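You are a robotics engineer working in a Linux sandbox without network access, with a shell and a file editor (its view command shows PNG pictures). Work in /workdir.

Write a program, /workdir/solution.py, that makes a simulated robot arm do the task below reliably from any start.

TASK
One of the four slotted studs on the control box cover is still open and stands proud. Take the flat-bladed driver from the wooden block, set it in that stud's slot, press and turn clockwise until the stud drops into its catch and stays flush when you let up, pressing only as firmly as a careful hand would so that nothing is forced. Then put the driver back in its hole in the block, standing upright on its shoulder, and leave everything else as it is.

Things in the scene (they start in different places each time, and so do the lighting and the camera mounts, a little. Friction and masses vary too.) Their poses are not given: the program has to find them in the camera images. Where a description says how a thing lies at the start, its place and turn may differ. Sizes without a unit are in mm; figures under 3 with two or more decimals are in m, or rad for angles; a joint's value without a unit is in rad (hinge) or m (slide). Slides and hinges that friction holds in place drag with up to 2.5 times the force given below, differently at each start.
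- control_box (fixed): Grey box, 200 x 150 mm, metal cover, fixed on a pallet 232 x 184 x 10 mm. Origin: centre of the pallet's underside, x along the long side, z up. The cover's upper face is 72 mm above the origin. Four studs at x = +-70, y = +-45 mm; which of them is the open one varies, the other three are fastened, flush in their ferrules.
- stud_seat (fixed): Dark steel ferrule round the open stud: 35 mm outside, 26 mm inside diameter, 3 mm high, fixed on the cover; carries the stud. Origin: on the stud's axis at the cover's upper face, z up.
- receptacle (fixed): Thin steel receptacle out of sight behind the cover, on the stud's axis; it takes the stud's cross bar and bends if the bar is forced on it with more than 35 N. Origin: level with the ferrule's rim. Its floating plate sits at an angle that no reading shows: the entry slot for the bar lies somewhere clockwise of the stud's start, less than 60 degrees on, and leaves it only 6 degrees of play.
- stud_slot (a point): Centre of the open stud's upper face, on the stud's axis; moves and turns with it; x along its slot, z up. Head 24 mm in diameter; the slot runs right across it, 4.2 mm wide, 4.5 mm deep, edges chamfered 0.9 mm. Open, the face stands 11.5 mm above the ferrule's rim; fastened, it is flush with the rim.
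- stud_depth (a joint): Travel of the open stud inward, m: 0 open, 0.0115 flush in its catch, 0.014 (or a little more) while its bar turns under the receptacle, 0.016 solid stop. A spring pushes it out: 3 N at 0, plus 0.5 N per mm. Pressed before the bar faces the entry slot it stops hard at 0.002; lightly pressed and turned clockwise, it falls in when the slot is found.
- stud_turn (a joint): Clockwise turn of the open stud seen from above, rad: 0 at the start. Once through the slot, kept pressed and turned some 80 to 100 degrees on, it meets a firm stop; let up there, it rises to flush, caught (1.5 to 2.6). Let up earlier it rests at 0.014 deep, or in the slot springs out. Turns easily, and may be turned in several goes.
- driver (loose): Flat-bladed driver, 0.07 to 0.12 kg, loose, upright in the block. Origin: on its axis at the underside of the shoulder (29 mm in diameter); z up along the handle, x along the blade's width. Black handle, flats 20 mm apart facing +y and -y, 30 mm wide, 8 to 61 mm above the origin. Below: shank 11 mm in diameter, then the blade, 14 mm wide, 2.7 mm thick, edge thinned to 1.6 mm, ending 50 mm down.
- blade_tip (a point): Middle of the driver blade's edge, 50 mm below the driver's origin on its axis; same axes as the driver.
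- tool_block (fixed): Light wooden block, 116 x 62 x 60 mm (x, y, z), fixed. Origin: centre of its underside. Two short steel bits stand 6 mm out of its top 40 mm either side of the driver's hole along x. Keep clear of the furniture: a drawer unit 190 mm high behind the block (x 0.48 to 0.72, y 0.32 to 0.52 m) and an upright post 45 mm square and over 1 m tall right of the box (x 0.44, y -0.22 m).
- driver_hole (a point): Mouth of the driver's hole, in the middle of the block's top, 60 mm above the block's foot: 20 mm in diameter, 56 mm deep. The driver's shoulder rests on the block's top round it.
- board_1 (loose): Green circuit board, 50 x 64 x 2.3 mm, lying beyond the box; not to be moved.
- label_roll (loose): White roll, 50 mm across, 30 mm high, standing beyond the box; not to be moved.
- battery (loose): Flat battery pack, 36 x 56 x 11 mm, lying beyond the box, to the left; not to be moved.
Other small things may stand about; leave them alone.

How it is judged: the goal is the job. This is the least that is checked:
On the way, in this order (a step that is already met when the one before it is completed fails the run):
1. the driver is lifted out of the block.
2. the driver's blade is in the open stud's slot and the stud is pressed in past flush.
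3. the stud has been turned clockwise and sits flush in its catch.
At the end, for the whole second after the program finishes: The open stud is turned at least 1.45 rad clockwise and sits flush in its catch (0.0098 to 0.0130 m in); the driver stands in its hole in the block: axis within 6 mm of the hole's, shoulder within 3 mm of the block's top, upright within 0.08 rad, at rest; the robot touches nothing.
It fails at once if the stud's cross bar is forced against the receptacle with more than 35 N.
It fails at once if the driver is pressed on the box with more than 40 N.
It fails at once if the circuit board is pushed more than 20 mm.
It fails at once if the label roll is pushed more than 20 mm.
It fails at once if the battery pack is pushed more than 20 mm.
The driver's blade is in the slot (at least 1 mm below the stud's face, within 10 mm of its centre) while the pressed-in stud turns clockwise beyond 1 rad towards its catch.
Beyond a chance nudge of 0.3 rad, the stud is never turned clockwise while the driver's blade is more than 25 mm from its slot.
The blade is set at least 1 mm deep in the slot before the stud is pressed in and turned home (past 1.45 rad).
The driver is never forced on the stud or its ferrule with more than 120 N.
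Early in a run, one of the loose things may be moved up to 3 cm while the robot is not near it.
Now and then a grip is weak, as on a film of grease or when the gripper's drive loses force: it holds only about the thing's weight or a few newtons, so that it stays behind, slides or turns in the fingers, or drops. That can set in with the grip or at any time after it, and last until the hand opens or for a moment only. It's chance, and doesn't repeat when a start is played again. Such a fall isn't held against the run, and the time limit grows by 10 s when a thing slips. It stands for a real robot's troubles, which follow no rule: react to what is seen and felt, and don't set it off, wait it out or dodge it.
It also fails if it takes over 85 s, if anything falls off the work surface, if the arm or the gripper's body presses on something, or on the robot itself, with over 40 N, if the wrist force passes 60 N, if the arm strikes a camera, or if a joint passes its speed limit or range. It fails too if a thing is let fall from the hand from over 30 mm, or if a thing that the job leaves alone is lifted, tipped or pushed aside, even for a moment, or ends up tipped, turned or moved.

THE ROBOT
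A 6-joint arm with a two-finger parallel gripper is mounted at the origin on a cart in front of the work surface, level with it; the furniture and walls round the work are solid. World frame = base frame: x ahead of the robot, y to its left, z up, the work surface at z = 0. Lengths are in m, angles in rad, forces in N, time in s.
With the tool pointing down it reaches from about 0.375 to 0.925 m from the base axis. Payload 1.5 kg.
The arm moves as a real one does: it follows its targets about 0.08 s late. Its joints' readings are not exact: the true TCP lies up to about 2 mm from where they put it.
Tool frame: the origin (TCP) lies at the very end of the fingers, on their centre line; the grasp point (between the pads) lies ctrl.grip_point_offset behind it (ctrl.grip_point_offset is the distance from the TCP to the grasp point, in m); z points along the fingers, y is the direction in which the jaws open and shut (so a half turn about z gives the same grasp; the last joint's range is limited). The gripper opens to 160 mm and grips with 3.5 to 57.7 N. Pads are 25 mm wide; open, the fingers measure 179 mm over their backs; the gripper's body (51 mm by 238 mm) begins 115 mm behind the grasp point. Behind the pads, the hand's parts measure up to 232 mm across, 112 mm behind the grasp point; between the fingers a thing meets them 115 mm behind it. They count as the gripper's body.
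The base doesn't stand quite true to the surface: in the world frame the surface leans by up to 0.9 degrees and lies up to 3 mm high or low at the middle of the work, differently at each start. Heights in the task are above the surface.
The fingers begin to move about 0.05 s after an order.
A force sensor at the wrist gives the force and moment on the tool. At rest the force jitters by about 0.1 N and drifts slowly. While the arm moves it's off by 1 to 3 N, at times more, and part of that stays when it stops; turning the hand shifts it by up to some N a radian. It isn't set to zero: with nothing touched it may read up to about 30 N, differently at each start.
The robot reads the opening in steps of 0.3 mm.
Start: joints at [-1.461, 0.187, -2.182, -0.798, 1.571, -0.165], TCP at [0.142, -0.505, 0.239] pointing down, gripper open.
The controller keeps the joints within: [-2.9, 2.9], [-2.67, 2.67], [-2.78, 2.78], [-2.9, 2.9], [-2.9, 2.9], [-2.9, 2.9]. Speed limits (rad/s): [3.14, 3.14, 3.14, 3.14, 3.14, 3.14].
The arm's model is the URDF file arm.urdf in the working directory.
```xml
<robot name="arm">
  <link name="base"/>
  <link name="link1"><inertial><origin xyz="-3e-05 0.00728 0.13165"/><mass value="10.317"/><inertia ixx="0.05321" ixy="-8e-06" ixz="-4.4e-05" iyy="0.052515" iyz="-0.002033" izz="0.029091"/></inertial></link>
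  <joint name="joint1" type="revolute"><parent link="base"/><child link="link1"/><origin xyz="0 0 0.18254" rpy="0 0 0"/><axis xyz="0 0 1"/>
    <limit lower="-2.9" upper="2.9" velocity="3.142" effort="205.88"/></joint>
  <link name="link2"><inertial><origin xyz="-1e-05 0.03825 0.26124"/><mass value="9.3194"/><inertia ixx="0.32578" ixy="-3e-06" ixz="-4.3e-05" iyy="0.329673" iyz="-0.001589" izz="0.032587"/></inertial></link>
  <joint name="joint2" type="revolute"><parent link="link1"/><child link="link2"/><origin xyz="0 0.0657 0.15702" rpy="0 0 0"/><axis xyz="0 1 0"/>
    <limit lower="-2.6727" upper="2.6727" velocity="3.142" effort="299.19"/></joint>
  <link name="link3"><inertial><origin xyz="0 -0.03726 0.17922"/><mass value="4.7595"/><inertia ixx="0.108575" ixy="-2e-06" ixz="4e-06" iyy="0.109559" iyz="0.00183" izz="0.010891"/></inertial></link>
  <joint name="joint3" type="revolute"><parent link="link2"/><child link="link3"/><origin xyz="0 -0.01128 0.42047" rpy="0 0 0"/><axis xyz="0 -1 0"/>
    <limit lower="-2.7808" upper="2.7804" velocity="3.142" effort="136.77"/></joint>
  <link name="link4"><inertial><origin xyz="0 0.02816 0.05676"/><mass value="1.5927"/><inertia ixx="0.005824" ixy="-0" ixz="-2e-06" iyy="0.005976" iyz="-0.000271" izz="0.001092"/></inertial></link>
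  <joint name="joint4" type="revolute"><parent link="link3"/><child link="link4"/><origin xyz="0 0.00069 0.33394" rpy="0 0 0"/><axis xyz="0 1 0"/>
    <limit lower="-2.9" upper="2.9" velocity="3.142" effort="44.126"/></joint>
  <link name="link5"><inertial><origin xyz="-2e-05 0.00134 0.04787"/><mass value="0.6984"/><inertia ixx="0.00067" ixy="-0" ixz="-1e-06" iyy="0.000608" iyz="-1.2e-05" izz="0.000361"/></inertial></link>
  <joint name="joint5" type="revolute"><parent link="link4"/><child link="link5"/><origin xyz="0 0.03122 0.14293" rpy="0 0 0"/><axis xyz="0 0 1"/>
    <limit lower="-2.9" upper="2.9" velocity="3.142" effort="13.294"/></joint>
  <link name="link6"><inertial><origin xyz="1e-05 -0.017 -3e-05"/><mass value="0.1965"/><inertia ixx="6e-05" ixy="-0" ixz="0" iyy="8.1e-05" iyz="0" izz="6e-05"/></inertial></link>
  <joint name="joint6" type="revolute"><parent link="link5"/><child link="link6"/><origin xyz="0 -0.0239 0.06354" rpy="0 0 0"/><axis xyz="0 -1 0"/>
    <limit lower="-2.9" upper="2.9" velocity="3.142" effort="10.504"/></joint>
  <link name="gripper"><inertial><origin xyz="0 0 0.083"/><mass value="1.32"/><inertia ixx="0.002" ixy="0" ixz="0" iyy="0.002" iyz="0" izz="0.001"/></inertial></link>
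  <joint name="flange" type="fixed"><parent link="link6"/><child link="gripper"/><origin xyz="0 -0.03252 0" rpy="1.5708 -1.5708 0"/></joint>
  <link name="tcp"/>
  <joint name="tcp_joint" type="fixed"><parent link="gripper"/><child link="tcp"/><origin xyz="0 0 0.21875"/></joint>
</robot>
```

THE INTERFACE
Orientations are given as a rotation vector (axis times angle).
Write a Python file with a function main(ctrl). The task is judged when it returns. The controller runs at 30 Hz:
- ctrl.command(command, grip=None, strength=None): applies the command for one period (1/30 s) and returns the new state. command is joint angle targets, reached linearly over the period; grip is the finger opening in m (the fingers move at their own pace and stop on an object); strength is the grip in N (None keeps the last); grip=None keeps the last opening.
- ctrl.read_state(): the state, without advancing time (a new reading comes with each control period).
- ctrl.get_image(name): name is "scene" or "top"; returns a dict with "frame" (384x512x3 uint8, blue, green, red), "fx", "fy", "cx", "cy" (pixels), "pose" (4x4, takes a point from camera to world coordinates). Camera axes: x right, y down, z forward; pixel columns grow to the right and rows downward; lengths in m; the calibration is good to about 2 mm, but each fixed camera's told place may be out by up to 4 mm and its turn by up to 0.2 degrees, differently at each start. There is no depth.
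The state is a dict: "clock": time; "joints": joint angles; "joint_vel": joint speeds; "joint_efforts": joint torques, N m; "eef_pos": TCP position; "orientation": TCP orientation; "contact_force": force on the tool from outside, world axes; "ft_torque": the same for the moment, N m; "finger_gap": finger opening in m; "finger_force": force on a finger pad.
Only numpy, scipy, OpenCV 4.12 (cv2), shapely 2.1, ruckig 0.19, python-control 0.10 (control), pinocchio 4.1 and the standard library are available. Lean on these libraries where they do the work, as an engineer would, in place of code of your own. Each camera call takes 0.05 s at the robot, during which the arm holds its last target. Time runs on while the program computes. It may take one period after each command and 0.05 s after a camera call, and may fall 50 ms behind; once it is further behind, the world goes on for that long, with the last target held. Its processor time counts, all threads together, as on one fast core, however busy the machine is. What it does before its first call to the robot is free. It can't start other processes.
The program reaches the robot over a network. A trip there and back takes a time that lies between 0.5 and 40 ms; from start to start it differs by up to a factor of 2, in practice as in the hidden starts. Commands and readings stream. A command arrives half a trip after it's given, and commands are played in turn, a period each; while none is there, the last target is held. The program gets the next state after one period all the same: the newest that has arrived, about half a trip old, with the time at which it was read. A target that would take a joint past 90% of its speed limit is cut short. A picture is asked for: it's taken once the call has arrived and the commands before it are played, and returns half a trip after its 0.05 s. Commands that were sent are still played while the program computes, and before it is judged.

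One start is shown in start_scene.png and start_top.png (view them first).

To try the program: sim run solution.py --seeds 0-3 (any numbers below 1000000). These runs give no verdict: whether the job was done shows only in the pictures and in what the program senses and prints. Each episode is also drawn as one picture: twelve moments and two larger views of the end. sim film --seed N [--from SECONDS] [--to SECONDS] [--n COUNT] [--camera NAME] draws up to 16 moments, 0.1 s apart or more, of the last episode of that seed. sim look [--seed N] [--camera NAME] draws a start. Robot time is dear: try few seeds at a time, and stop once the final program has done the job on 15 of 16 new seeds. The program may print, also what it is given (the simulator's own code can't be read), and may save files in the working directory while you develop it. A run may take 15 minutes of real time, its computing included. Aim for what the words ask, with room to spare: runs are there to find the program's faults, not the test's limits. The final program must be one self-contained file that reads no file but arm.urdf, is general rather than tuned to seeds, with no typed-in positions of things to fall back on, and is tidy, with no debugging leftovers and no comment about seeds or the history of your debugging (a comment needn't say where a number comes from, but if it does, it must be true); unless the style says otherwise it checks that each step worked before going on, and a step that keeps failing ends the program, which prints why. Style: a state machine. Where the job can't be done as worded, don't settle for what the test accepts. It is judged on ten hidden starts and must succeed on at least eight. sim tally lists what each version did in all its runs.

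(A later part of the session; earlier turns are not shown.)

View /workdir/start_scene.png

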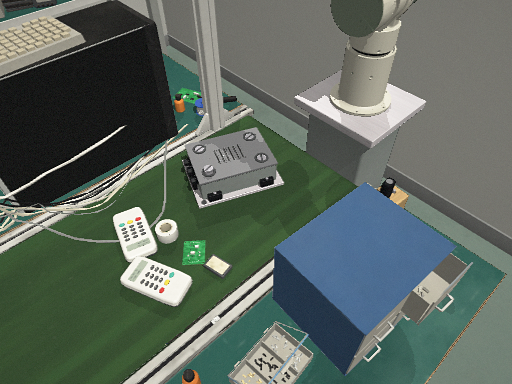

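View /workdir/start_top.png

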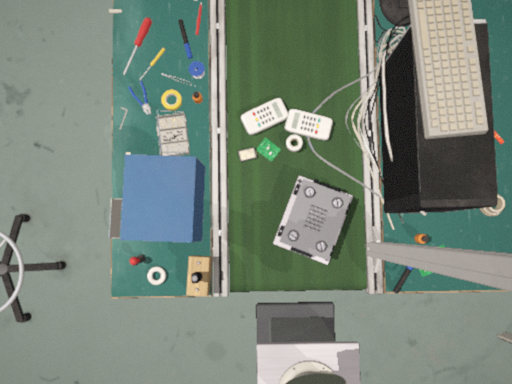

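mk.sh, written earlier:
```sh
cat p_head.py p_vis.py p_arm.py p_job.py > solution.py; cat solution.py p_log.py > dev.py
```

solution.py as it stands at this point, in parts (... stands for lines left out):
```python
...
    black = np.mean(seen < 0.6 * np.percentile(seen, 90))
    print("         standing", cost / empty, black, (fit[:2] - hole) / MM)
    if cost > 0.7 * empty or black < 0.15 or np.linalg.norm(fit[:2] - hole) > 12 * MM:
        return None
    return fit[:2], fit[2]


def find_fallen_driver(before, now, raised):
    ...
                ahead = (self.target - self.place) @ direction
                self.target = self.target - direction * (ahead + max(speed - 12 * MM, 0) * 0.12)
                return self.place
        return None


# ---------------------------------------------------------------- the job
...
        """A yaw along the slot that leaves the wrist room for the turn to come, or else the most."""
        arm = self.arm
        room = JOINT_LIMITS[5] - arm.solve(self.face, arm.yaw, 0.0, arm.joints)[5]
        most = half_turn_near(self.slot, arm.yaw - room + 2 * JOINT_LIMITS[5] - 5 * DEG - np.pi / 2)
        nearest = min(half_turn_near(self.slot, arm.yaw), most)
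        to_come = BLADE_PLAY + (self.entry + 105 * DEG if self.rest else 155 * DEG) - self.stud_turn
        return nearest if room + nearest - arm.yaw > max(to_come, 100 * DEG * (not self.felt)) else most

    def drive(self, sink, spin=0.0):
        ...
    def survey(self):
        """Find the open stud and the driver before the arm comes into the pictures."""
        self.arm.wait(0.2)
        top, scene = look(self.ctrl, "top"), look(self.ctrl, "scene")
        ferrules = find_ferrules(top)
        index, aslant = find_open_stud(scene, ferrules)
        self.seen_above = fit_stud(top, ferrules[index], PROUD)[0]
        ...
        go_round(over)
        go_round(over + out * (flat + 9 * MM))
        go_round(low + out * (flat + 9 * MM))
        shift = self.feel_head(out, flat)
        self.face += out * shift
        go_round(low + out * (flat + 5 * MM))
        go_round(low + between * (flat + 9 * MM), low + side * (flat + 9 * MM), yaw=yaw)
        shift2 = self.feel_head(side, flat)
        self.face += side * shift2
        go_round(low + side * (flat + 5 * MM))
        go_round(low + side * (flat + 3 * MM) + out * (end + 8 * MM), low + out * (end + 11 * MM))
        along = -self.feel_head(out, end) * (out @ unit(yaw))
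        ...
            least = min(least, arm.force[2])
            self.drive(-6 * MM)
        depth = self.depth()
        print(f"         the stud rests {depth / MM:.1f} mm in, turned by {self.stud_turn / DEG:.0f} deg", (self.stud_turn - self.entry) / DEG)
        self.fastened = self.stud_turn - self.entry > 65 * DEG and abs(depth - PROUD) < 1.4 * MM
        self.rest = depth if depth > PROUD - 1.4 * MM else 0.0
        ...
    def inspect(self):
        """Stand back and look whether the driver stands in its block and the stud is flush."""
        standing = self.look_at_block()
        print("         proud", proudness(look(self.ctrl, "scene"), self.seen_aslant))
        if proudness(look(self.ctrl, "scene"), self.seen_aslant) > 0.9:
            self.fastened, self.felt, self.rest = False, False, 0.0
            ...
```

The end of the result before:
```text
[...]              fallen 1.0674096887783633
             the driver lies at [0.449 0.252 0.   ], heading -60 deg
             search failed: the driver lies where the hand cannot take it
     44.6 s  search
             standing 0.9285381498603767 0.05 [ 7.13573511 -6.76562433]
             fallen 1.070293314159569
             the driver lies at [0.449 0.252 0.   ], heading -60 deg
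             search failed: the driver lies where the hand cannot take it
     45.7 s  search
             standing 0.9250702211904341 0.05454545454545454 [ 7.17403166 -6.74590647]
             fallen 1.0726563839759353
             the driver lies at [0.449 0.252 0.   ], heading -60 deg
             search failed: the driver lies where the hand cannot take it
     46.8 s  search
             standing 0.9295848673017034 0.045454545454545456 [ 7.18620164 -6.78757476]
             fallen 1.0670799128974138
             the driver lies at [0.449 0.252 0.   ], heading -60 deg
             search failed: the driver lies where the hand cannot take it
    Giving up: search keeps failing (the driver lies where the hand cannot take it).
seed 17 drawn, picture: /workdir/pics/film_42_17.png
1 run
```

```bash
cd /workdir; python3 - <<'E'
import re
def sub(s,a,b):
    assert a in s,a
    return s.replace(a,b)
s=open('p_vis.py').read()
s=re.sub(r'^ *print\(.*\n','',s,flags=re.M);open('p_vis.py','w').write(s)
s=open('p_job.py').read()
s=re.sub(r'^ *print\("  .*\n','',s,flags=re.M)
s=sub(s,'deg", (self.stud_turn - self.entry) / DEG)','deg")')
s=sub(s,'        look(self.ctrl, "scene")\n','')
s=sub(s,"> max(to_come, 100 * DEG * (not self.felt))","> to_come")
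s=sub(s,"- 5 * DEG - np.pi / 2)","- 9 * DEG - np.pi / 2)")
s=sub(s,'''        shift = self.feel_head(out, flat)
        self.face += out * shift
''','''        self.face += out * self.feel_head(out, flat)
''')
s=sub(s,'''        shift2 = self.feel_head(side, flat)
        self.face += side * shift2
''','''        self.face += side * self.feel_head(side, flat)
''')
s=sub(s,'''hole")
        return None
''','''hole")
        print(f"         the driver stands {np.linalg.norm(standing[0]) / MM:.1f} mm from the hole's middle")
        return None
''')
open('p_job.py','w').write(s)
E
sh mk.sh; cat solution.py | sed -n '1,330p'
```

```bash
cd /workdir; sed -n '/^# -* the job/,$p' solution.py | head -330; awk 'length>110' solution.py; python3 -m pyflakes solution.py 2>&1 | head
```

```bash
cd /workdir; sed -n '/^# -* the job/,$p' solution.py | tail -n +331
```

```text
"""Fasten the open quarter-turn stud of a control box with a flat-bladed driver.

The cameras find the stud, its slot and the driver to within some millimetres; the rest is
done by touch. The job is a state machine (class Job): every state checks its own result and
returns the next one, and a state that keeps failing ends the program.
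"""
from collections import Counter
from itertools import product

import cv2
import numpy as np
import pinocchio as pin
import shapely
from ruckig import InputParameter, Ruckig, Trajectory
from scipy.interpolate import make_interp_spline
from scipy.optimize import least_squares

MM = 1e-3
DEG = np.pi / 180
DT = 1 / 30
UP = np.array([0.0, 0.0, 1.0])

# Control box and studs; heights are above the work surface.
STUD_XY = np.array([[70, 45], [-70, 45], [-70, -45], [70, -45]]) * MM
COVER_Z, RIM_Z, PROUD = 72 * MM, 75 * MM, 11.5 * MM
HEAD_R, FERRULE_R = 12 * MM, 17.5 * MM
SLOT_HALF, SLOT_DEPTH, CHAMFER = 2.1 * MM, 4.5 * MM, 0.9 * MM
UNDER_DEPTH, SOLID_DEPTH = 14 * MM, 16 * MM
SPRING_PRELOAD, SPRING_RATE = 3.0, 0.5 / MM

# Block and driver; the driver's heights are above its origin.
BLOCK_HALF, BLOCK_Z = np.array([58, 31]) * MM, 60 * MM
SHOULDER_R, SHOULDER_TOP, HANDLE_TOP, CAP_R = 14.5 * MM, 8 * MM, 61 * MM, 9 * MM
HANDLE_HALF, CORNER_R = np.array([15, 10]) * MM, 16 * MM
BLADE_LENGTH, BLADE_HALF = 50 * MM, np.array([7, 1.35]) * MM
SHANK_R, HOLE_R = 5.5 * MM, 10 * MM
HANDLE_MIDDLE = (SHOULDER_TOP + HANDLE_TOP) / 2

# Hand; distances are behind the TCP.
BODY_HALF, BODY_BEHIND, SENSOR_BEHIND = np.array([25.5, 119]) * MM, 123 * MM, 235 * MM
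FINGER_HALF_WIDTH, FINGER_THICKNESS, FINGER_BEVEL = 12.5 * MM, 12 * MM, 1.5 * MM
JOINT_LIMITS = np.array([2.9, 2.67, 2.78, 2.9, 2.9, 2.9]) - 0.02

# The part of the work surface that is searched, and the furniture beside it.
WORK_LOW, WORK_HIGH = np.array([0.27, -0.3]), np.array([0.9, 0.5])
POST = shapely.box(0.4175, -0.2425, 0.4625, -0.1975)
COMPUTER = shapely.box(0.55, -0.45, 1.0, -0.255)
DRAWERS = shapely.box(0.48, 0.32, 0.72, 0.52)
TALL_OUTLINE = shapely.get_coordinates(shapely.segmentize([POST, COMPUTER], 5 * MM))


class StepFailed(Exception):
    """A step did not have the result it should."""


class DriverLost(StepFailed):
    """The driver is not in the fingers."""


class DriverSlid(StepFailed):
    """The driver is held firmly, but not where it was gripped."""


def unit(angle):
    return np.array([np.cos(angle), np.sin(angle), 0.0])


def rot2(angle):
    c, s = np.cos(angle), np.sin(angle)
    return np.array([[c, -s], [s, c]])


def rectangle(middle, half, yaw):
    corners = np.array([[1, 1], [-1, 1], [-1, -1], [1, -1]]) * half
    return shapely.Polygon(middle[:2] + corners @ rot2(yaw).T)


def half_turn_near(angle, reference):
    """The angle, give or take half turns, that is nearest the reference."""
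    return reference + (angle - reference + np.pi / 2) % np.pi - np.pi / 2


# ---------------------------------------------------------------- vision

class View:
    """A calibrated picture, averaged over some frames."""

    def __init__(self, shots, optics):
        shot = shots[0]
        self.image = np.mean([s["frame"] for s in shots], axis=0, dtype=np.float32)
        self.grey = cv2.cvtColor(self.image, cv2.COLOR_BGR2GRAY)
        self.focal = np.array([shot["fx"], shot["fy"]])
        self.centre = np.array([shot["cx"], shot["cy"]])
        pose = np.asarray(shot["pose"])
        self.rot, self.eye = pose[:3, :3], pose[:3, 3]
        self.blur, self.sharpening = optics

    def project(self, points):
        local = (points - self.eye) @ self.rot
        return local[..., :2] / local[..., 2:] * self.focal + self.centre

    def rays(self, pixels):
        flat = (pixels - self.centre) / self.focal
        return np.concatenate([flat, np.ones_like(flat[..., :1])], axis=-1) @ self.rot.T

    def on_plane(self, pixels, z):
        rays = self.rays(np.asarray(pixels, float))
        return (self.eye + rays * ((z - self.eye[2]) / rays[..., 2:]))[..., :2]

    def plan(self, image, low, high, z, step):
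        """The image laid out on the level plane z: rows run along x, columns along y."""
        x, y = np.meshgrid(np.arange(low[0], high[0], step), np.arange(low[1], high[1], step),
                           indexing="ij")
        pixels = self.project(np.stack([x, y, np.full_like(x, z)], axis=-1)).astype(np.float32)
        return cv2.remap(image, pixels, None, cv2.INTER_LINEAR, borderMode=cv2.BORDER_REPLICATE)


class Patch:
    """A small window of a view, on which a shape is drawn and compared with the picture."""
    SUB = 3

    def __init__(self, view, point, radius):
        self.view = view
        pixel_size = np.linalg.norm(point - view.eye) / view.focal[0]
        half = int(np.ceil(radius / pixel_size))
        u, v = np.round(view.project(point)).astype(int)
        rows, columns = view.grey.shape
        if not (half <= u < columns - half and half <= v < rows - half):
            raise StepFailed("a thing lies outside the picture")
        self.size = 2 * half + 1
        self.grey = view.grey[v - half:v + half + 1, u - half:u + half + 1].astype(float)
        steps = (np.arange(self.size * self.SUB) + 0.5) / self.SUB - 0.5 - half
        self.rays = view.rays(np.stack(np.meshgrid(u + steps, v + steps), axis=-1))
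        self.slope = (self.rays[..., 0] + 1j * self.rays[..., 1]) / self.rays[..., 2]
        self.edge = 1.5 * pixel_size / self.SUB
        self.mask = np.ones_like(self.grey, bool)

    def at(self, z, xy):
        """Where each ray meets the level z, from xy, as complex numbers."""
        eye = self.view.eye
        return complex(*(eye[:2] - xy)) + self.slope * (z - eye[2])

    def inside(self, distance):
        return np.clip(0.5 - distance / self.edge, 0, 1)

    def axis_distance(self, xy, z0, z1):
        """Least distance of each ray from an upright axis, between two levels."""
        start = self.at(z0, xy)
        rise = np.clip(-(start * self.slope.conj()).real / np.abs(self.slope) ** 2, 0, z1 - z0)
        return np.abs(start + self.slope * rise)

    def to_pixels(self, layer):
        small = cv2.resize(layer, (self.size, self.size), interpolation=cv2.INTER_AREA)
        small = cv2.GaussianBlur(small, (0, 0), self.view.blur)
        return small + self.view.sharpening * (small - cv2.GaussianBlur(small, (0, 0), 1.0))

    def residual(self, layers):
        """What is left of the picture once each layer has got its best brightness."""
        basis = np.stack([self.to_pixels(layer)[self.mask] for layer in layers], axis=1)
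        basis = np.column_stack([basis, np.ones(len(basis))])
        seen = self.grey[self.mask]
        shades = np.linalg.solve(basis.T @ basis + 1e-3 * np.eye(basis.shape[1]), basis.T @ seen)
        return seen - basis @ shades

    def cost(self, layers):
        return np.sum(self.residual(layers) ** 2)


def look(ctrl, name, frames=2):
    optics = {"top": (0.65, 0.0), "scene": (0.3, 0.6)}  # blur in pixels, sharpening
    return View([ctrl.get_image(name) for _ in range(frames)], optics[name])


def refine(residual, start, scale):
    """Least squares on parameters of which a small step is `scale`."""
    start, scale = np.asarray(start, float), np.asarray(scale, float)
    fit = least_squares(lambda x: residual(start + (x - 10) * scale), np.full(len(start), 10.0),
                        diff_step=0.02, max_nfev=8, xtol=1e-3, ftol=1e-3)
    return start + (fit.x - 10) * scale, 2 * fit.cost


def stud_layers(patch, xy, rise, slot=None):
    """Ferrule, head and (if its direction is given) slot of a stud that stands `rise` proud."""
    face_z = RIM_Z + rise
    on_face = patch.at(face_z, xy)
    face = patch.inside(np.abs(on_face) - HEAD_R)
    head = patch.inside(patch.axis_distance(xy, RIM_Z, face_z) - HEAD_R)
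    ferrule = patch.inside(patch.axis_distance(xy, COVER_Z, RIM_Z) - FERRULE_R) * (1 - head)
    rim = patch.inside(np.abs(patch.at(RIM_Z, xy)) - FERRULE_R) * (1 - head)
    layers = [ferrule, rim, face]
    if rise > 0:
        across = (on_face * patch.slope.conj()).imag / np.abs(patch.slope) / HEAD_R
        layers += [head - face, (head - face) * across]
    if slot is not None:
        turn = np.exp(-1j * slot)
        on_floor = patch.at(face_z - SLOT_DEPTH, xy)
        mouth = face * patch.inside(np.abs((on_face * turn).imag) - SLOT_HALF - CHAMFER / 2)
        floor = patch.inside(np.maximum(np.abs((on_floor * turn).imag) - SLOT_HALF + CHAMFER / 2,
                                        np.abs(on_floor) - HEAD_R))
        layers.append(mouth * (1 - 0.7 * floor))
    return layers


def stud_patch(view, xy):
    patch = Patch(view, np.r_[xy, RIM_Z + PROUD / 3], 28 * MM)
    near = np.minimum(np.abs(patch.at(COVER_Z, xy)) - FERRULE_R - 6 * MM,
                      np.abs(patch.at(RIM_Z + PROUD, xy)) - HEAD_R - 3 * MM)
    patch.mask = patch.to_pixels(patch.inside(near)) > 0.5
    return patch


def ring_match(view, low, high, step):
    """How much each place at the ferrules' level looks like a bright head in a dark ring."""
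    n = int(round(24 * MM / step))
    radius = np.hypot(*np.mgrid[-n:n + 1, -n:n + 1]) * step
    ring = np.select([radius < HEAD_R, radius < FERRULE_R], [1.0, -1.0], 0.3).astype(np.float32)
    plan = view.plan(view.grey, low, high, RIM_Z, step)
    plan = cv2.copyMakeBorder(plan, n, n, n, n, cv2.BORDER_REPLICATE)
    return cv2.matchTemplate(plan, cv2.GaussianBlur(ring, (0, 0), 2 * MM / step),
                             cv2.TM_CCOEFF_NORMED)


def best_pattern(match, offsets):
    """Score and cell at which the sum of the match over the offsets is greatest."""
    total = sum(np.roll(match, -cell, (0, 1)) for cell in np.round(offsets).astype(int))
    return total.max(), np.array(np.unravel_index(total.argmax(), total.shape))


def find_ferrules(top):
    """The four ferrules' places, from above."""
    step = 2 * MM
    match = ring_match(top, WORK_LOW, WORK_HIGH, step)
    patterns = [STUD_XY @ rot2(yaw).T for yaw in np.arange(-90, 90, 2) * DEG]
    (score, cell), pattern = max(((best_pattern(match, p / step), p) for p in patterns),
                                 key=lambda found: found[0][0])
    if score < 2.0:
        raise StepFailed("no box with four studs in the top picture")
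    return WORK_LOW + cell * step + pattern


def fit_stud(view, xy, rise):
    """Place, slot direction and misfit of a stud near xy."""
    patch = stud_patch(view, xy)
    xy, _ = refine(lambda x: patch.residual(stud_layers(patch, x, rise)), xy, [MM, MM])
    slot = min(np.arange(-90, 90, 15) * DEG,
               key=lambda a: patch.cost(stud_layers(patch, xy, rise, a)))
    fit, cost = refine(lambda x: patch.residual(stud_layers(patch, x[:2], rise, x[2])),
                       [*xy, slot], [MM, MM, 8 * DEG])
    return fit[:2], fit[2], cost / np.var(patch.grey[patch.mask]) / patch.mask.sum()


def proudness(view, xy):
    """Positive if the stud at xy looks proud, negative if it looks flush."""
    return np.log(fit_stud(view, xy, 0)[2] / fit_stud(view, xy, PROUD)[2])


def triangulate(sightings, z):
    """The point that best suits its places (view, xy) at the nominal level z."""
    rows, targets = [UP], [z]
    for view, xy in sightings:
        ray = np.r_[xy, z] - view.eye
        square = np.eye(3) - np.outer(ray, ray) / (ray @ ray)
        rows += list(square)
        targets += list(square @ view.eye)
    return np.linalg.lstsq(np.array(rows), np.array(targets), rcond=None)[0]


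def find_open_stud(scene, above):
    """Which of the ferrules seen from above holds the proud stud, and its place in the scene view."""
    middle, step = above.mean(axis=0), 1.5 * MM
    low = middle - 0.13
    _, cell = best_pattern(ring_match(scene, low, middle + 0.13, step), (above - middle) / step)
    aslant = above - middle + low + cell * step
    scores = np.array([proudness(scene, xy) for xy in aslant])
    if scores.max() < 0:
        raise StepFailed("no stud stands proud")
    return scores.argmax(), aslant[scores.argmax()]


def find_block(top):
    """Middle and direction of the block's top face."""
    step = 1.5 * MM
    plan = top.plan(top.image, WORK_LOW, WORK_HIGH, BLOCK_Z, step)
    blue, green, red = cv2.split(plan)
    wood = (red - blue > 0.15 * red) & (red > green) & (green > 0.65 * red) & (red > 70)
    wood = cv2.morphologyEx(wood.astype(np.uint8), cv2.MORPH_OPEN, np.ones((5, 5), np.uint8))
    found = []
    for outline in cv2.findContours(wood, cv2.RETR_EXTERNAL, cv2.CHAIN_APPROX_SIMPLE)[0]:
        cell, sides, angle = cv2.minAreaRect(outline[:, 0, ::-1].astype(np.float32))
        misfit = np.abs(np.sort(sides)[::-1] * step - 2 * BLOCK_HALF).sum()
        found.append((misfit, cell, (angle + 90 * (sides[1] > sides[0])) * DEG))
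    misfit, cell, yaw = min(found, default=(np.inf, None, None))
    if misfit > 30 * MM:
        raise StepFailed("no wooden block in the top picture")
    return WORK_LOW + np.array(cell) * step, yaw


def standing_layers(patch, xy, yaw):
    """Outline and cap of the driver as it stands on the block."""
    outline = patch.axis_distance(xy, BLOCK_Z, BLOCK_Z + SHOULDER_TOP) - SHOULDER_R
    for z in BLOCK_Z + np.linspace(SHOULDER_TOP, HANDLE_TOP, 7):
        local = patch.at(z, xy) * np.exp(-1j * yaw)
        section = np.maximum(np.abs(local.real) - HANDLE_HALF[0], np.abs(local.imag) - HANDLE_HALF[1])
        outline = np.minimum(outline, np.maximum(section, np.abs(local) - CORNER_R))
    cap = np.abs(patch.at(BLOCK_Z + HANDLE_TOP, xy)) - CAP_R
    return [patch.inside(outline), patch.inside(cap)]


def find_standing_driver(top, hole):
    """Axis and blade direction of the driver in the block; None if it does not stand there."""
    patch = Patch(top, np.r_[hole, BLOCK_Z + HANDLE_TOP / 2], 34 * MM)
    near = patch.axis_distance(hole, BLOCK_Z, BLOCK_Z + HANDLE_TOP) - 21 * MM
    patch.mask = patch.to_pixels(patch.inside(near)) > 0.5
    xy, _ = refine(lambda x: patch.residual(standing_layers(patch, x, 0)), hole, [MM, MM])
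    yaw = min(np.arange(-90, 90, 15) * DEG, key=lambda a: patch.cost(standing_layers(patch, xy, a)))
    fit, cost = refine(lambda x: patch.residual(standing_layers(patch, x[:2], x[2])),
                       [*xy, yaw], [MM, MM, 8 * DEG])
    _, empty = refine(lambda x: patch.residual([patch.inside(np.abs(patch.at(BLOCK_Z, x)) - HOLE_R)]),
                      hole, [MM, MM])
    seen = patch.grey[patch.mask]
    black = np.mean(seen < 0.6 * np.percentile(seen, 90))
    if cost > 0.7 * empty or black < 0.15 or np.linalg.norm(fit[:2] - hole) > 12 * MM:
        return None
    return fit[:2], fit[2]


def find_fallen_driver(before, now, raised):
    """Middle of the handle, direction of the blade and level of a driver that lies somewhere.

    It is what has changed in the top picture in the shape of a black bar with a thin end.
```

```text
# ---------------------------------------------------------------- the job

OPEN_GAP, CAGE_GAP, GRIP_FORCE = 52 * MM, 22 * MM, 40.0
LIGHT_PRESS = 8.0         # on the stud while its entry slot is sought
BLADE_PLAY = 13 * DEG     # the blade turns this far either way in the slot before the stud follows
CARRY_Z = 140 * MM        # of the tip: clear of the box even if the driver hangs low in the fingers
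LOOKOUT = np.array([0.32, 0.0, 0.28])                           # the cameras see block and stud
PAST_POST = np.array([[0.18, -0.27, 0.28], [0.29, -0.15, 0.28]])  # from the start to the lookout
MAX_FAILURES = 4


class Resistance:
    """Tells when a turn is blocked.

    The sensor's twist drifts as the hand turns and the wrist motor's torque jumps when its speed
    changes, so both must have risen over the last few degrees.
    """

    def __init__(self, arm, sense):
        self.arm, self.sense, self.start, self.history = arm, sense, arm.yaw, []

    def blocked(self, keen):
        """With `keen` a small rise counts, once the blade's play has been taken up."""
        arm = self.arm
        turned = self.sense * (arm.yaw - self.start)
        if turned > 3 * DEG:
            self.history.append([turned, -self.sense * arm.twist, -self.sense * arm.state["joint_efforts"][5]])
        earlier = [row[1:] for row in self.history if 4 * DEG < turned - row[0] < 12 * DEG]
        if len(earlier) < 3:
            return False
        twist, torque = np.mean(self.history[-2:], axis=0)[1:] - np.median(earlier, axis=0)
        keen = keen and turned > BLADE_PLAY + 14 * DEG
        return twist > 0.03 and torque > (0.04 if keen else 0.125)


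class Job:
    def __init__(self, ctrl):
        self.ctrl, self.arm = ctrl, Arm(ctrl)
        self.park, self.park_yaw = self.arm.target, self.arm.yaw
        self.first_top = None               # the top picture at the start
        self.raised = []                    # outline and height of the box and of the block
        self.seen_above = self.seen_aslant = None  # where each camera puts the open stud
        self.face = self.slot = None        # the middle of its face when proud; its slot's direction
        self.felt = False                   # `face` has been confirmed by touch
        self.rest = 0.0                     # how deep the stud rests when let up
        self.stud_turn = self.entry = 0.0   # its clockwise turn: now, and at the entry slot
        self.sweep = -1                     # the sense in which the entry slot is sought
        self.misses = 0                     # tries at the slot since the last that went in
        self.fastened = False
        self.hole_seen = self.hole = None   # the hole's mouth: for the top camera, for the arm
        self.driver = None                  # place and direction at which to take the driver
        self.pick_pose = None               # how the hand is to take a fallen driver
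        self.upright_pitch = None           # the hand's pitch that then stands it upright
        self.same_grip = False              # the grip is still the one with which the hole was felt

    def run(self):
        after_failure = {
            self.survey: self.survey, self.grasp: self.let_go, self.lift: self.regrip,
            self.locate: self.regrip, self.insert: self.after_miss, self.seek_entry: self.let_up,
            self.press: self.let_up, self.turn: self.let_up, self.let_up: self.withdraw,
            self.withdraw: self.regrip, self.regrip: self.stow, self.stow: self.stow,
            self.inspect: self.find_driver, self.search: self.search,
            self.turn_upright: self.turn_upright,
        }
        after_slip = {DriverLost: self.let_go, DriverSlid: self.stow}
        failures = Counter()
        state = self.survey
        while state is not None:
            print(f"{self.arm.state['clock']:5.1f} s  {state.__name__}")
            self.arm.stop_if_weak = False
            try:
                state = state()
            except StepFailed as why:
                print(f"         {state.__name__} failed: {why}")
                failures[state] += 1
                if failures[state] > MAX_FAILURES:
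                    print(f"Giving up: {state.__name__} keeps failing ({why}).")
                    return
                state = after_slip.get(type(why)) or after_failure.get(state, self.let_go)
        print("Done: the stud is flush in its catch and the driver stands in its block.")

    # ---- helpers

    def with_driver(self):
        """What is to be done next with the driver in the hand."""
        if self.fastened:
            return self.stow
        return self.insert if self.felt else self.locate

    def depth(self):
        """How far the stud is pressed in, given that the blade is on the floor of its slot."""
        return self.face[2] - SLOT_DEPTH - self.arm.place[2]

    def over_hole(self):
        return np.linalg.norm(self.arm.target[:2] - self.hole[:2]) < 25 * MM

    def slot_yaw(self):
        """A yaw along the slot that leaves the wrist room for the turn to come, or else the most."""
        arm = self.arm
        room = JOINT_LIMITS[5] - arm.solve(self.face, arm.yaw, 0.0, arm.joints)[5]
        most = half_turn_near(self.slot, arm.yaw - room + 2 * JOINT_LIMITS[5] - 9 * DEG - np.pi / 2)
        nearest = min(half_turn_near(self.slot, arm.yaw), most)
        to_come = BLADE_PLAY + (self.entry + 105 * DEG if self.rest else 155 * DEG) - self.stud_turn
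        return nearest if room + nearest - arm.yaw > to_come else most

    def drive(self, sink, spin=0.0):
        """One period with the blade in the slot; the stud follows once the play is taken up."""
        self.arm.step(-UP * sink, spin, give=True)
        slot = np.clip(self.slot, self.arm.yaw - BLADE_PLAY, self.arm.yaw + BLADE_PLAY)
        self.stud_turn += self.slot - slot
        self.slot = slot

    def set_gap(self, gap, seconds):
        """Open or close the fingers gently, without gripping."""
        arm = self.arm
        arm.holding, arm.strength = False, 10.0
        for arm.grip in np.linspace(arm.gap, gap, round(seconds / DT)):
            arm.step(give=True)

    def close_on_driver(self):
        """Set the finger ends on the standing driver's shoulder and grip the handle's flats."""
        arm = self.arm
        if arm.touch(-UP, 60 * MM, 12 * MM, 2.5, give=True) is None:
            raise DriverLost("the fingers did not meet the driver's shoulder")
        for period in range(18):
            if period == 8:
                arm.grip, arm.strength = 0.0, GRIP_FORCE
            arm.step(UP * np.clip(arm.force[2] - 1.5, -3, 8) * 0.5 * MM, give=True)
        if abs(arm.gap - 2 * HANDLE_HALF[1]) > 1.2 * MM:
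            raise DriverLost(f"the fingers are {arm.gap / MM:.1f} mm apart, not on the flats")
        arm.holding, arm.weak = True, False

    def feel_head(self, out, reach):
        """Touch the stud's head from a side; how much further that way it is than expected."""
        self.arm.tare(0.25)
        touch = self.arm.touch(-out, 24 * MM, 11 * MM, 0.55)
        if touch is None:
            raise StepFailed("the blade did not meet the side of the stud")
        return (touch - self.face) @ out - reach

    def centre_in_hole(self, direction, half_width):
        """Touch the hole's wall with a part of the driver that is so wide, and go to the middle."""
        arm = self.arm
        start = arm.target
        touch = arm.touch(direction, 2 * (HOLE_R - half_width) + 2 * MM, 14 * MM, 0.8)
        shift = 0.0 if touch is None else (touch - start) @ direction - (HOLE_R - half_width)
        for place in np.linspace(arm.target, start + direction * shift, 7)[1:]:
            arm.go(place, arm.yaw, arm.pitch)

    def lower(self, *stages):
        """Go down in stages (height, speed) until the driver touches; the place, or None."""
        for z, speed in stages:
            touch = self.arm.touch(-UP, self.arm.target[2] - z, speed, 3.5, give=True)
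            if touch is not None:
                return touch
        return None

    def look_at_block(self):
        """From the lookout: the standing driver's offset from its hole and its yaw, or None."""
        self.arm.move(LOOKOUT, yaw=0.0, pitch=0.0)
        self.arm.wait(0.1)
        standing = find_standing_driver(look(self.ctrl, "top"), self.hole_seen)
        return None if standing is None else (standing[0] - self.hole_seen, standing[1])

    # ---- states: finding and taking the driver

    def survey(self):
        """Find the open stud and the driver before the arm comes into the pictures."""
        self.arm.wait(0.2)
        top, scene = look(self.ctrl, "top"), look(self.ctrl, "scene")
        ferrules = find_ferrules(top)
        index, aslant = find_open_stud(scene, ferrules)
        self.seen_above = fit_stud(top, ferrules[index], PROUD)[0]
        self.seen_aslant, self.slot, _ = fit_stud(scene, aslant, PROUD)
        self.face = triangulate([(top, self.seen_above), (scene, self.seen_aslant)], RIM_Z + PROUD)
        self.first_top = top
        block, block_yaw = find_block(top)
        self.raised = [(shapely.Polygon(ferrules).buffer(30 * MM, join_style="mitre"), COVER_Z),
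                       (rectangle(block, BLOCK_HALF, block_yaw), BLOCK_Z)]
        standing = find_standing_driver(top, block)
        if standing is None:
            raise StepFailed("no driver stands in the block")
        self.hole_seen, yaw = standing
        self.hole = np.r_[self.hole_seen + self.face[:2] - self.seen_above, BLOCK_Z]
        self.driver = self.hole[:2].copy(), yaw
        print(f"         open stud at {self.face.round(4)}, slot at {self.slot / DEG:.0f} deg")
        self.arm.grip, self.arm.strength = OPEN_GAP, 10.0
        self.arm.move(*PAST_POST, LOOKOUT, np.r_[self.driver[0], 0.17], yaw=yaw, speed=0.55)
        return self.grasp

    def grasp(self):
        """Close loosely round the handle, turn it square to the drawer unit, then grip it."""
        arm = self.arm
        arm.may_lean = True
        xy, yaw = self.driver
        arm.move(np.r_[xy, BLOCK_Z + HANDLE_TOP + 10 * MM], yaw=yaw, pitch=0.0)
        arm.tare(0.1)
        if arm.touch(-UP, HANDLE_TOP - 10 * MM, 65 * MM, 6.0) is not None:
            raise StepFailed("a finger landed on something")
        arm.tare(0.15)
        self.set_gap(CAGE_GAP, 0.6)
        arm.wait(0.2, give=True)
        if arm.gap > CAGE_GAP + 2 * MM:
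            raise StepFailed(f"the handle holds the fingers {arm.gap / MM:.1f} mm apart")
        while abs(arm.yaw) > 1.5 * DEG:
            arm.step(spin=-np.sign(arm.yaw) * 75 * DEG, give=True)
        self.close_on_driver()
        arm.use_tool(seated_tip())
        self.hole[2] = arm.place[2] + BLADE_LENGTH
        return self.lift

    def lift(self):
        """Raise the driver, feeling on the way where exactly its hole is."""
        arm = self.arm
        arm.stop_if_weak = True
        for _ in range(9):
            arm.step(UP * 20 * MM, give=True)
        self.centre_in_hole(unit(-np.pi / 2), SHANK_R)
        self.centre_in_hole(unit(0), BLADE_HALF[0])
        self.hole[:2], self.same_grip = arm.target[:2], True
        arm.rise_to(CARRY_Z)
        return self.with_driver()

    # ---- states: the stud

    def locate(self):
        """Feel for the stud's head: its face, its side twice with the blade's flat, once with its end."""
        arm = self.arm
        yaw = self.slot_yaw()
        arm.rise_to(self.face[2] + 10 * MM)
        arm.move(np.r_[self.face[:2], arm.target[2]], yaw=yaw - np.pi / 2)
        arm.tare()
        touch = arm.touch(-UP, arm.target[2] - self.face[2] - 6 * MM, 25 * MM, 2.5)
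        if touch is None:
            touch = arm.touch(-UP, 18 * MM, 12 * MM, 2.0)
        if touch is None:
            raise StepFailed("the blade did not meet the stud's face")
        if touch[2] > self.face[2] + 10 * MM:
            arm.touch(-UP, 55 * MM, 12 * MM, LIGHT_PRESS - 2, give=True)
            if arm.place[2] < touch[2] - 5 * MM:
                raise StepFailed("the driver slides in the fingers")
            arm.use_tool(arm.tool + UP * (touch[2] - self.face[2]))
            raise DriverSlid("the driver has slid down in the fingers")
        arm.stop_if_weak = True
        self.face[2] = touch[2]

        # Keep to the side away from the post, and go round the head with the blade's flat to it.
        first = yaw if np.sin(yaw) + np.cos(yaw) > 0 else yaw + np.pi
        out, between, side = (unit(first + turn) for turn in (0, np.pi / 4, np.pi / 2))
        flat, end = HEAD_R + BLADE_HALF[1], HEAD_R + BLADE_HALF[0]
        over, low = UP * 4 * MM, -UP * 6.5 * MM

        def go_round(*offsets, **angles):
            arm.move(*(self.face + offset for offset in offsets), guard=6.0, **angles)

        go_round(over)
        go_round(over + out * (flat + 9 * MM))
        go_round(low + out * (flat + 9 * MM))
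        self.face += out * self.feel_head(out, flat)
        go_round(low + out * (flat + 5 * MM))
        go_round(low + between * (flat + 9 * MM), low + side * (flat + 9 * MM), yaw=yaw)
        self.face += side * self.feel_head(side, flat)
        go_round(low + side * (flat + 5 * MM))
        go_round(low + side * (flat + 3 * MM) + out * (end + 8 * MM), low + out * (end + 11 * MM))
        along = -self.feel_head(out, end) * (out @ unit(yaw))
        if abs(arm.tool[0] + along) > 11 * MM:
            raise StepFailed("the driver has turned in the fingers")
        arm.use_tool(seated_tip(arm.tool[0] + along))
        if self.same_grip:
            self.hole[0] += along
        go_round(low + out * (end + 3 * MM), over + out * (end + 3 * MM))
        self.felt = True
        return self.insert

    def insert(self):
        """Lower the blade to the floor of the slot; after a miss, a little turned."""
        arm = self.arm
        yaw = self.slot_yaw() + [0, -14 * DEG, 14 * DEG][self.misses % 3]
        above = self.face + UP * (4 * MM - min(self.rest, PROUD))
        arm.rise_to(above[2])
        if arm.target[2] > above[2] + 20 * MM:
            arm.move(np.r_[above[:2], arm.target[2]], yaw=yaw)
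            arm.tare(0.1)
            arm.touch(-UP, arm.target[2] - above[2], 25 * MM, 2.5)
            above[2] = arm.target[2]
        arm.stop_if_weak = True
        arm.move(above, yaw=yaw, guard=6.0)
        arm.tare(0.25)
        touch = arm.touch(-UP, SOLID_DEPTH + SLOT_DEPTH + 6 * MM, 8 * MM, 2.6, give=True)
        if touch is None or self.depth() < self.rest - 1.5 * MM:
            raise StepFailed("the blade did not go into the slot")
        self.slot, self.misses = yaw, 0
        return self.seek_entry if self.rest == 0 else self.press

    def after_miss(self):
        """Choose between a new grip, another try at the slot and finding the stud anew."""
        if self.arm.weak:
            return self.regrip
        self.misses += 1
        if self.rest == 0 and (self.misses % 3 == 0 or self.depth() < -SLOT_DEPTH - 2 * MM):
            return self.locate
        return self.stow if self.misses % 3 == 0 else self.insert

    def seek_entry(self):
        """Turn lightly pressed until the stud gives way; go back over the range if it doesn't."""
        arm = self.arm
        arm.stop_if_weak = True
        while arm.force[2] < LIGHT_PRESS - 2 and self.depth() < 3.2 * MM:
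            self.drive(4 * MM)
        resistance, depths, forces = Resistance(arm, self.sweep), [], []
        while self.depth() < 3.2 * MM and not resistance.blocked(keen=False):
            depths.append(self.depth())
            forces.append(arm.force[2])
            if len(depths) > 16:
                sank = depths[-1] - np.median(depths[-12:-4]) > 0.35 * MM
                eased = forces[-1] < min(np.median(forces[-12:-4]) - 2.5, LIGHT_PRESS - 2)
                if sank or eased:
                    break
            if self.sweep < 0 and self.stud_turn > 75 * DEG:
                self.sweep = 1
                return self.seek_entry
            if self.sweep > 0 and self.stud_turn < -10 * DEG:
                self.sweep = -1
                raise StepFailed("the stud found no entry slot")
            self.drive(np.clip(LIGHT_PRESS - forces[-1], -5, 5) * 0.35 * MM, self.sweep * 16 * DEG)
        self.entry = self.stud_turn
        return self.press

    def press(self):
        """Press the stud through the entry slot down to its solid stop."""
            self.history.append([turned, -self.sense * arm.twist, -self.sense * arm.state["joint_efforts"][5]])
```

```text
        arm = self.arm
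        arm.stop_if_weak = True
        for _ in range(4):
            self.drive(0.0, np.sign(self.slot - arm.yaw) * 14 * DEG)
        start = self.depth()
        while arm.force[2] < SPRING_PRELOAD + SPRING_RATE * max(self.depth(), 7 * MM) + 3.5:
            if self.depth() > SOLID_DEPTH + 6 * MM:
                raise StepFailed("the stud's solid stop was not felt")
            free = start + 1 * MM < self.depth() < UNDER_DEPTH - 0.5 * MM
            self.drive(11 * MM if free else 3.5 * MM)
        if self.depth() < 3.2 * MM:
            return self.seek_entry
        if self.depth() < UNDER_DEPTH + 0.5 * MM:
            self.felt = self.rest > 0
            raise StepFailed(f"the stud sticks {self.depth() / MM:.1f} mm in")
        self.face[2] -= self.depth() - SOLID_DEPTH
        return self.turn

    def turn(self):
        """Turn clockwise, held just off the solid stop, as far as the firm stop."""
        arm = self.arm
        arm.stop_if_weak = True
        resistance, spin = Resistance(arm, -1), 10 * DEG
        while arm.joints[5] < JOINT_LIMITS[5] - 1 * DEG:
            gone = self.stud_turn - self.entry
            if resistance.blocked(keen=gone > 65 * DEG):
                break
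            if gone > 135 * DEG:
                raise StepFailed("the stud met no stop")
            wanted = 32 * DEG if gone < 62 * DEG else 16 * DEG
            spin += np.clip(wanted - spin, -40 * DEG * DT, 40 * DEG * DT)
            self.drive(4 * (SOLID_DEPTH - 0.7 * MM - self.depth()), -spin)
        return self.let_up

    def let_up(self):
        """Ease off; the height at which the spring stops pushing tells where the stud rests."""
        arm = self.arm
        ease = (self.slot - arm.yaw) * 0.7
        for _ in range(9):
            self.drive(0.0, ease / (9 * DT))
        # The arm bends sideways under the press; take that out as the force goes.
        bend, pressed = (arm.place - arm.target) * (1 - UP), max(arm.force[2], 2.0)
        least = pressed
        while arm.force[2] > 2.0 and self.depth() > -SLOT_DEPTH:
            arm.target = arm.target + bend * max(least - arm.force[2], 0) / pressed
            least = min(least, arm.force[2])
            self.drive(-6 * MM)
        depth = self.depth()
        print(f"         the stud rests {depth / MM:.1f} mm in, turned by {self.stud_turn / DEG:.0f} deg")
        self.fastened = self.stud_turn - self.entry > 65 * DEG and abs(depth - PROUD) < 1.4 * MM
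        self.rest = depth if depth > PROUD - 1.4 * MM else 0.0
        if not self.fastened:
            raise StepFailed("the stud is not in its catch yet")
        return self.withdraw

    def withdraw(self):
        """Lift the blade out and feel sideways whether it has come along."""
        arm = self.arm
        arm.stop_if_weak = True
        while arm.target[2] < self.face[2] - min(self.rest, PROUD) + 5 * MM:
            arm.step(UP * 25 * MM, give=True)
        arm.tare(0.15)
        here = arm.target
        if arm.touch(unit(arm.yaw + np.pi / 2), 4 * MM, 12 * MM, 1.0) is not None:
            arm.move(here)
            raise StepFailed("the driver stays behind in the slot")
        return self.with_driver()

    # ---- states: putting the driver back

    def stow(self):
        """Lower the driver into its hole, hopping about the mouth if it lands beside it."""
        arm = self.arm
        yaw = arm.yaw if arm.pitch else 0.0
        if not self.over_hole():
            arm.rise_to(CARRY_Z)
            arm.move(self.hole + UP * (12 * MM if arm.pitch else 45 * MM), yaw=yaw)
        arm.tare()
        mouth, seat = self.hole[2], self.hole[2] - BLADE_LENGTH
        for along, across in ((0, 0), (5, 0), (-5, 0), (0, 5), (0, -5), (10, 0), (-10, 0), (15, 0), (-15, 0)):
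            if along or across:
                arm.rise_to(arm.place[2] + 4 * MM)
                arm.move(np.r_[self.hole[:2] + rot2(yaw) @ [along, across] * MM, arm.target[2]])
            touch = self.lower((mouth + 3 * MM, 28 * MM), (mouth - 3 * MM, 16 * MM),
                               (seat + 3 * MM, 28 * MM), (seat - 12 * MM, 12 * MM))
            if touch is not None and touch[2] < mouth - 6 * MM:
                break
        else:
            raise StepFailed("the driver did not go into its hole")
        if touch[2] > seat + 6 * MM:
            # Either it hangs low in the fingers or it has caught on the hole's edge.
            arm.move(arm.target + UP * 2 * MM, guard=35.0)
            self.centre_in_hole(unit(yaw + np.pi / 2), SHANK_R)
            self.centre_in_hole(unit(yaw), BLADE_HALF[0])
            self.lower((seat - 12 * MM, 15 * MM))
        return self.release

    def release(self):
        """Take the load off the shoulder, so that the opening fingers do not drag it, and let go."""
        arm = self.arm
        arm.target = np.r_[arm.target[:2], arm.place[2] + 1 * MM]
        arm.wait(0.3, give=True)
        gripped_across_width = arm.gap > HANDLE_HALF.sum()
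        xy = self.hole[:2] if arm.pitch else arm.place[:2]
        self.driver = xy.copy(), half_turn_near(arm.yaw + gripped_across_width * np.pi / 2, 0)
        self.set_gap(OPEN_GAP, 0.45)
        arm.use_tool(np.zeros(3))
        arm.rise_to(BLOCK_Z + HANDLE_TOP + (40 * MM if arm.pitch else 20 * MM))
        if arm.pitch:
            arm.move(arm.target + UP * 20 * MM, pitch=0.0)
        return self.inspect if self.fastened else self.grasp

    def inspect(self):
        """Stand back and look whether the driver stands in its block and the stud is flush."""
        standing = self.look_at_block()
        if proudness(look(self.ctrl, "scene"), self.seen_aslant) > 0.9:
            self.fastened, self.felt, self.rest = False, False, 0.0
            raise StepFailed("the stud is seen to stand proud")
        if standing is None or np.linalg.norm(standing[0]) > 5 * MM:
            raise StepFailed("the driver does not stand in the middle of its hole")
        print(f"         the driver stands {np.linalg.norm(standing[0]) / MM:.1f} mm from the hole's middle")
        return None

    # ---- states: recovering from a weak grip or a fall

    def regrip(self):
        """Stand the driver on what is below it, open the fingers round it and take it again."""
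        arm = self.arm
        if self.over_hole() and arm.target[2] > self.hole[2] - BLADE_LENGTH + 20 * MM:
            return self.stow
        if arm.touch(-UP, 70 * MM, 14 * MM, 4.5, give=True) is None:
            raise StepFailed("there is nothing below to stand the driver on")
        arm.target = arm.target + UP * 1.5 * MM
        self.set_gap(32 * MM, 0.2)
        arm.wait(0.15)
        arm.target = arm.target + UP * 1.5 * MM
        self.set_gap(CAGE_GAP, 0.3)
        self.close_on_driver()
        self.same_grip = False
        return self.lift if self.over_hole() else self.withdraw

    def let_go(self):
        """Open the hand and take it up, out of the way."""
        arm = self.arm
        arm.holding, arm.grip, arm.strength = False, OPEN_GAP, 10.0
        arm.wait(0.3)
        arm.use_tool(np.zeros(3))
        arm.rise_to(0.2)
        return self.find_driver if self.over_hole() else self.search

    def find_driver(self):
        """Look for the driver in its block."""
        standing = self.look_at_block()
        if standing is None:
            return self.search
        offset, yaw = standing
        if self.fastened and np.linalg.norm(offset) < 4.5 * MM:
            return self.inspect
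        self.driver = self.hole[:2] + offset, yaw
        self.arm.move(np.r_[self.driver[0], 0.17], yaw=yaw)
        return self.grasp

    def search(self):
        """Go back to where the first pictures were taken and look where the driver has fallen."""
        arm = self.arm
        if np.linalg.norm(arm.target - self.park) > 10 * MM:
            arm.rise_to(0.2)
            route = [LOOKOUT] if np.linalg.norm(arm.target - LOOKOUT) > 30 * MM else []
            arm.move(*route, *PAST_POST[::-1], self.park, yaw=self.park_yaw, pitch=0.0, speed=0.55)
        arm.wait(0.2)
        top = look(self.ctrl, "top")
        if find_standing_driver(top, self.hole_seen) is not None:
            arm.move(*PAST_POST, LOOKOUT, yaw=0.0, speed=0.55)
            return self.find_driver
        xy, heading, level = find_fallen_driver(self.first_top, top, self.raised)
        self.driver = np.r_[xy + self.face[:2] - self.seen_above, level], heading
        print(f"         the driver lies at {self.driver[0].round(3)}, heading {heading / DEG:.0f} deg")
        self.pick_pose = self.plan_pick_up()
        arm.move(*PAST_POST, LOOKOUT, yaw=0.0, speed=0.55)
        return self.pick_up

    def plan_pick_up(self):
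        """Place, yaw, pitch and opening of a hand that takes the lying driver aslant.

        The slant leaves the hand clear of the work surface once the driver is turned upright.
        """
        arm = self.arm
        arm.may_lean = False
        middle, heading = self.driver
        yaw = half_turn_near(heading, 0)
        upright = arm.solve(middle + UP * 0.1, yaw, 0.0, arm.solve(LOOKOUT, 0.0, 0.0, arm.joints))
        for gap, slant in product((OPEN_GAP, 38 * MM), np.array([32, 26, 20, 15]) * DEG):
            pitch = -slant * np.sign(np.cos(yaw - heading))
            place = middle + UP * FINGER_HALF_WIDTH * np.sin(slant) + unit(heading) * 6 * MM * np.tan(slant)
            joints = arm.solve(place, yaw, pitch, upright)
            reach = np.abs([joints, arm.solve(place + UP * 40 * MM, yaw, pitch, joints)])
            behind = COVER_Z * np.tan(slant) / 2
            fingers = rectangle(place - unit(heading) * behind,
                                [behind + FINGER_HALF_WIDTH, gap / 2 + FINGER_THICKNESS], heading)
            gaps = [fingers.distance(outline) for outline, z in self.raised if z > middle[2]]
            gaps += [arm.footprint(joints).distance(thing) for thing in (POST, COMPUTER, DRAWERS)]
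            gaps += [arm.footprint(upright).distance(thing) for thing in (POST, COMPUTER)]
            if np.all(reach < JOINT_LIMITS - 0.02) and min(gaps) > 2 * MM:
                return place, yaw, pitch, gap
        raise StepFailed("the driver lies where the hand cannot take it")

    def pick_up(self):
        """Take the lying driver by its handle and work out where its tip then is."""
        arm = self.arm
        (middle, heading), (place, yaw, pitch, arm.grip) = self.driver, self.pick_pose
        arm.move(np.r_[place[:2], 0.16], yaw=yaw, pitch=pitch / 2)
        arm.move(place + UP * 30 * MM, pitch=pitch, speed=0.2, guard=8.0)
        arm.tare(0.15)
        touch = arm.touch(-UP, 22 * MM, 28 * MM, 3.0)
        if touch is None:
            touch = arm.touch(-UP, 18 * MM, 14 * MM, 2.5)
        if touch is None or touch[2] > place[2] + 16 * MM:
            raise StepFailed("the fingers did not get down beside the handle")
        surface = middle[2] + min(touch[2] - place[2], 3 * MM)
        arm.target = arm.target + UP * 1.5 * MM
        self.set_gap(2 * HANDLE_HALF[0] - 2 * MM, 0.6)
        arm.grip, arm.strength = 0.0, GRIP_FORCE
        arm.wait(0.4, give=True)
        if not 18 * MM < arm.gap < 35 * MM:
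            raise StepFailed("the fingers did not close on the handle")
        arm.holding, arm.weak = True, False

        # On one of its flats the handle is propped up by the shoulder, and the blade points upward.
        on_flat = arm.gap > HANDLE_HALF.sum()
        slope = on_flat * np.arctan2(SHOULDER_R - HANDLE_HALF[1], HANDLE_TOP - SHOULDER_TOP)
        axis = unit(heading) * np.cos(slope) + UP * np.sin(slope)
        across = unit(heading + np.pi / 2)
        origin = middle + unit(heading) * HANDLE_MIDDLE + across * ((arm.place - middle) @ across)
        origin[2] = surface + SHOULDER_R
        arm.use_tool(arm.tcp_at(np.array(arm.state["joints"])).actInv(origin + axis * BLADE_LENGTH))
        self.upright_pitch = pitch - np.sign(pitch) * (np.pi / 2 + slope)
        return self.turn_upright

    def turn_upright(self):
        """Bring the picked-up driver upright beside the block, the hand away from the drawer unit."""
        arm = self.arm
        arm.move(arm.target + UP * 20 * MM, np.r_[arm.target[:2], 0.17], pitch=0.0, speed=0.35)
        if arm.target[1] < 0.03:
            arm.move(np.array([arm.target[0], 0.05, 0.18]))
        arm.move(np.r_[self.hole[0], self.hole[1] - 0.04, 0.17],
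                 yaw=(45 + 90 * np.sign(self.upright_pitch)) * DEG, pitch=self.upright_pitch)
        return self.stow


def main(ctrl):
    Job(ctrl).run()
```

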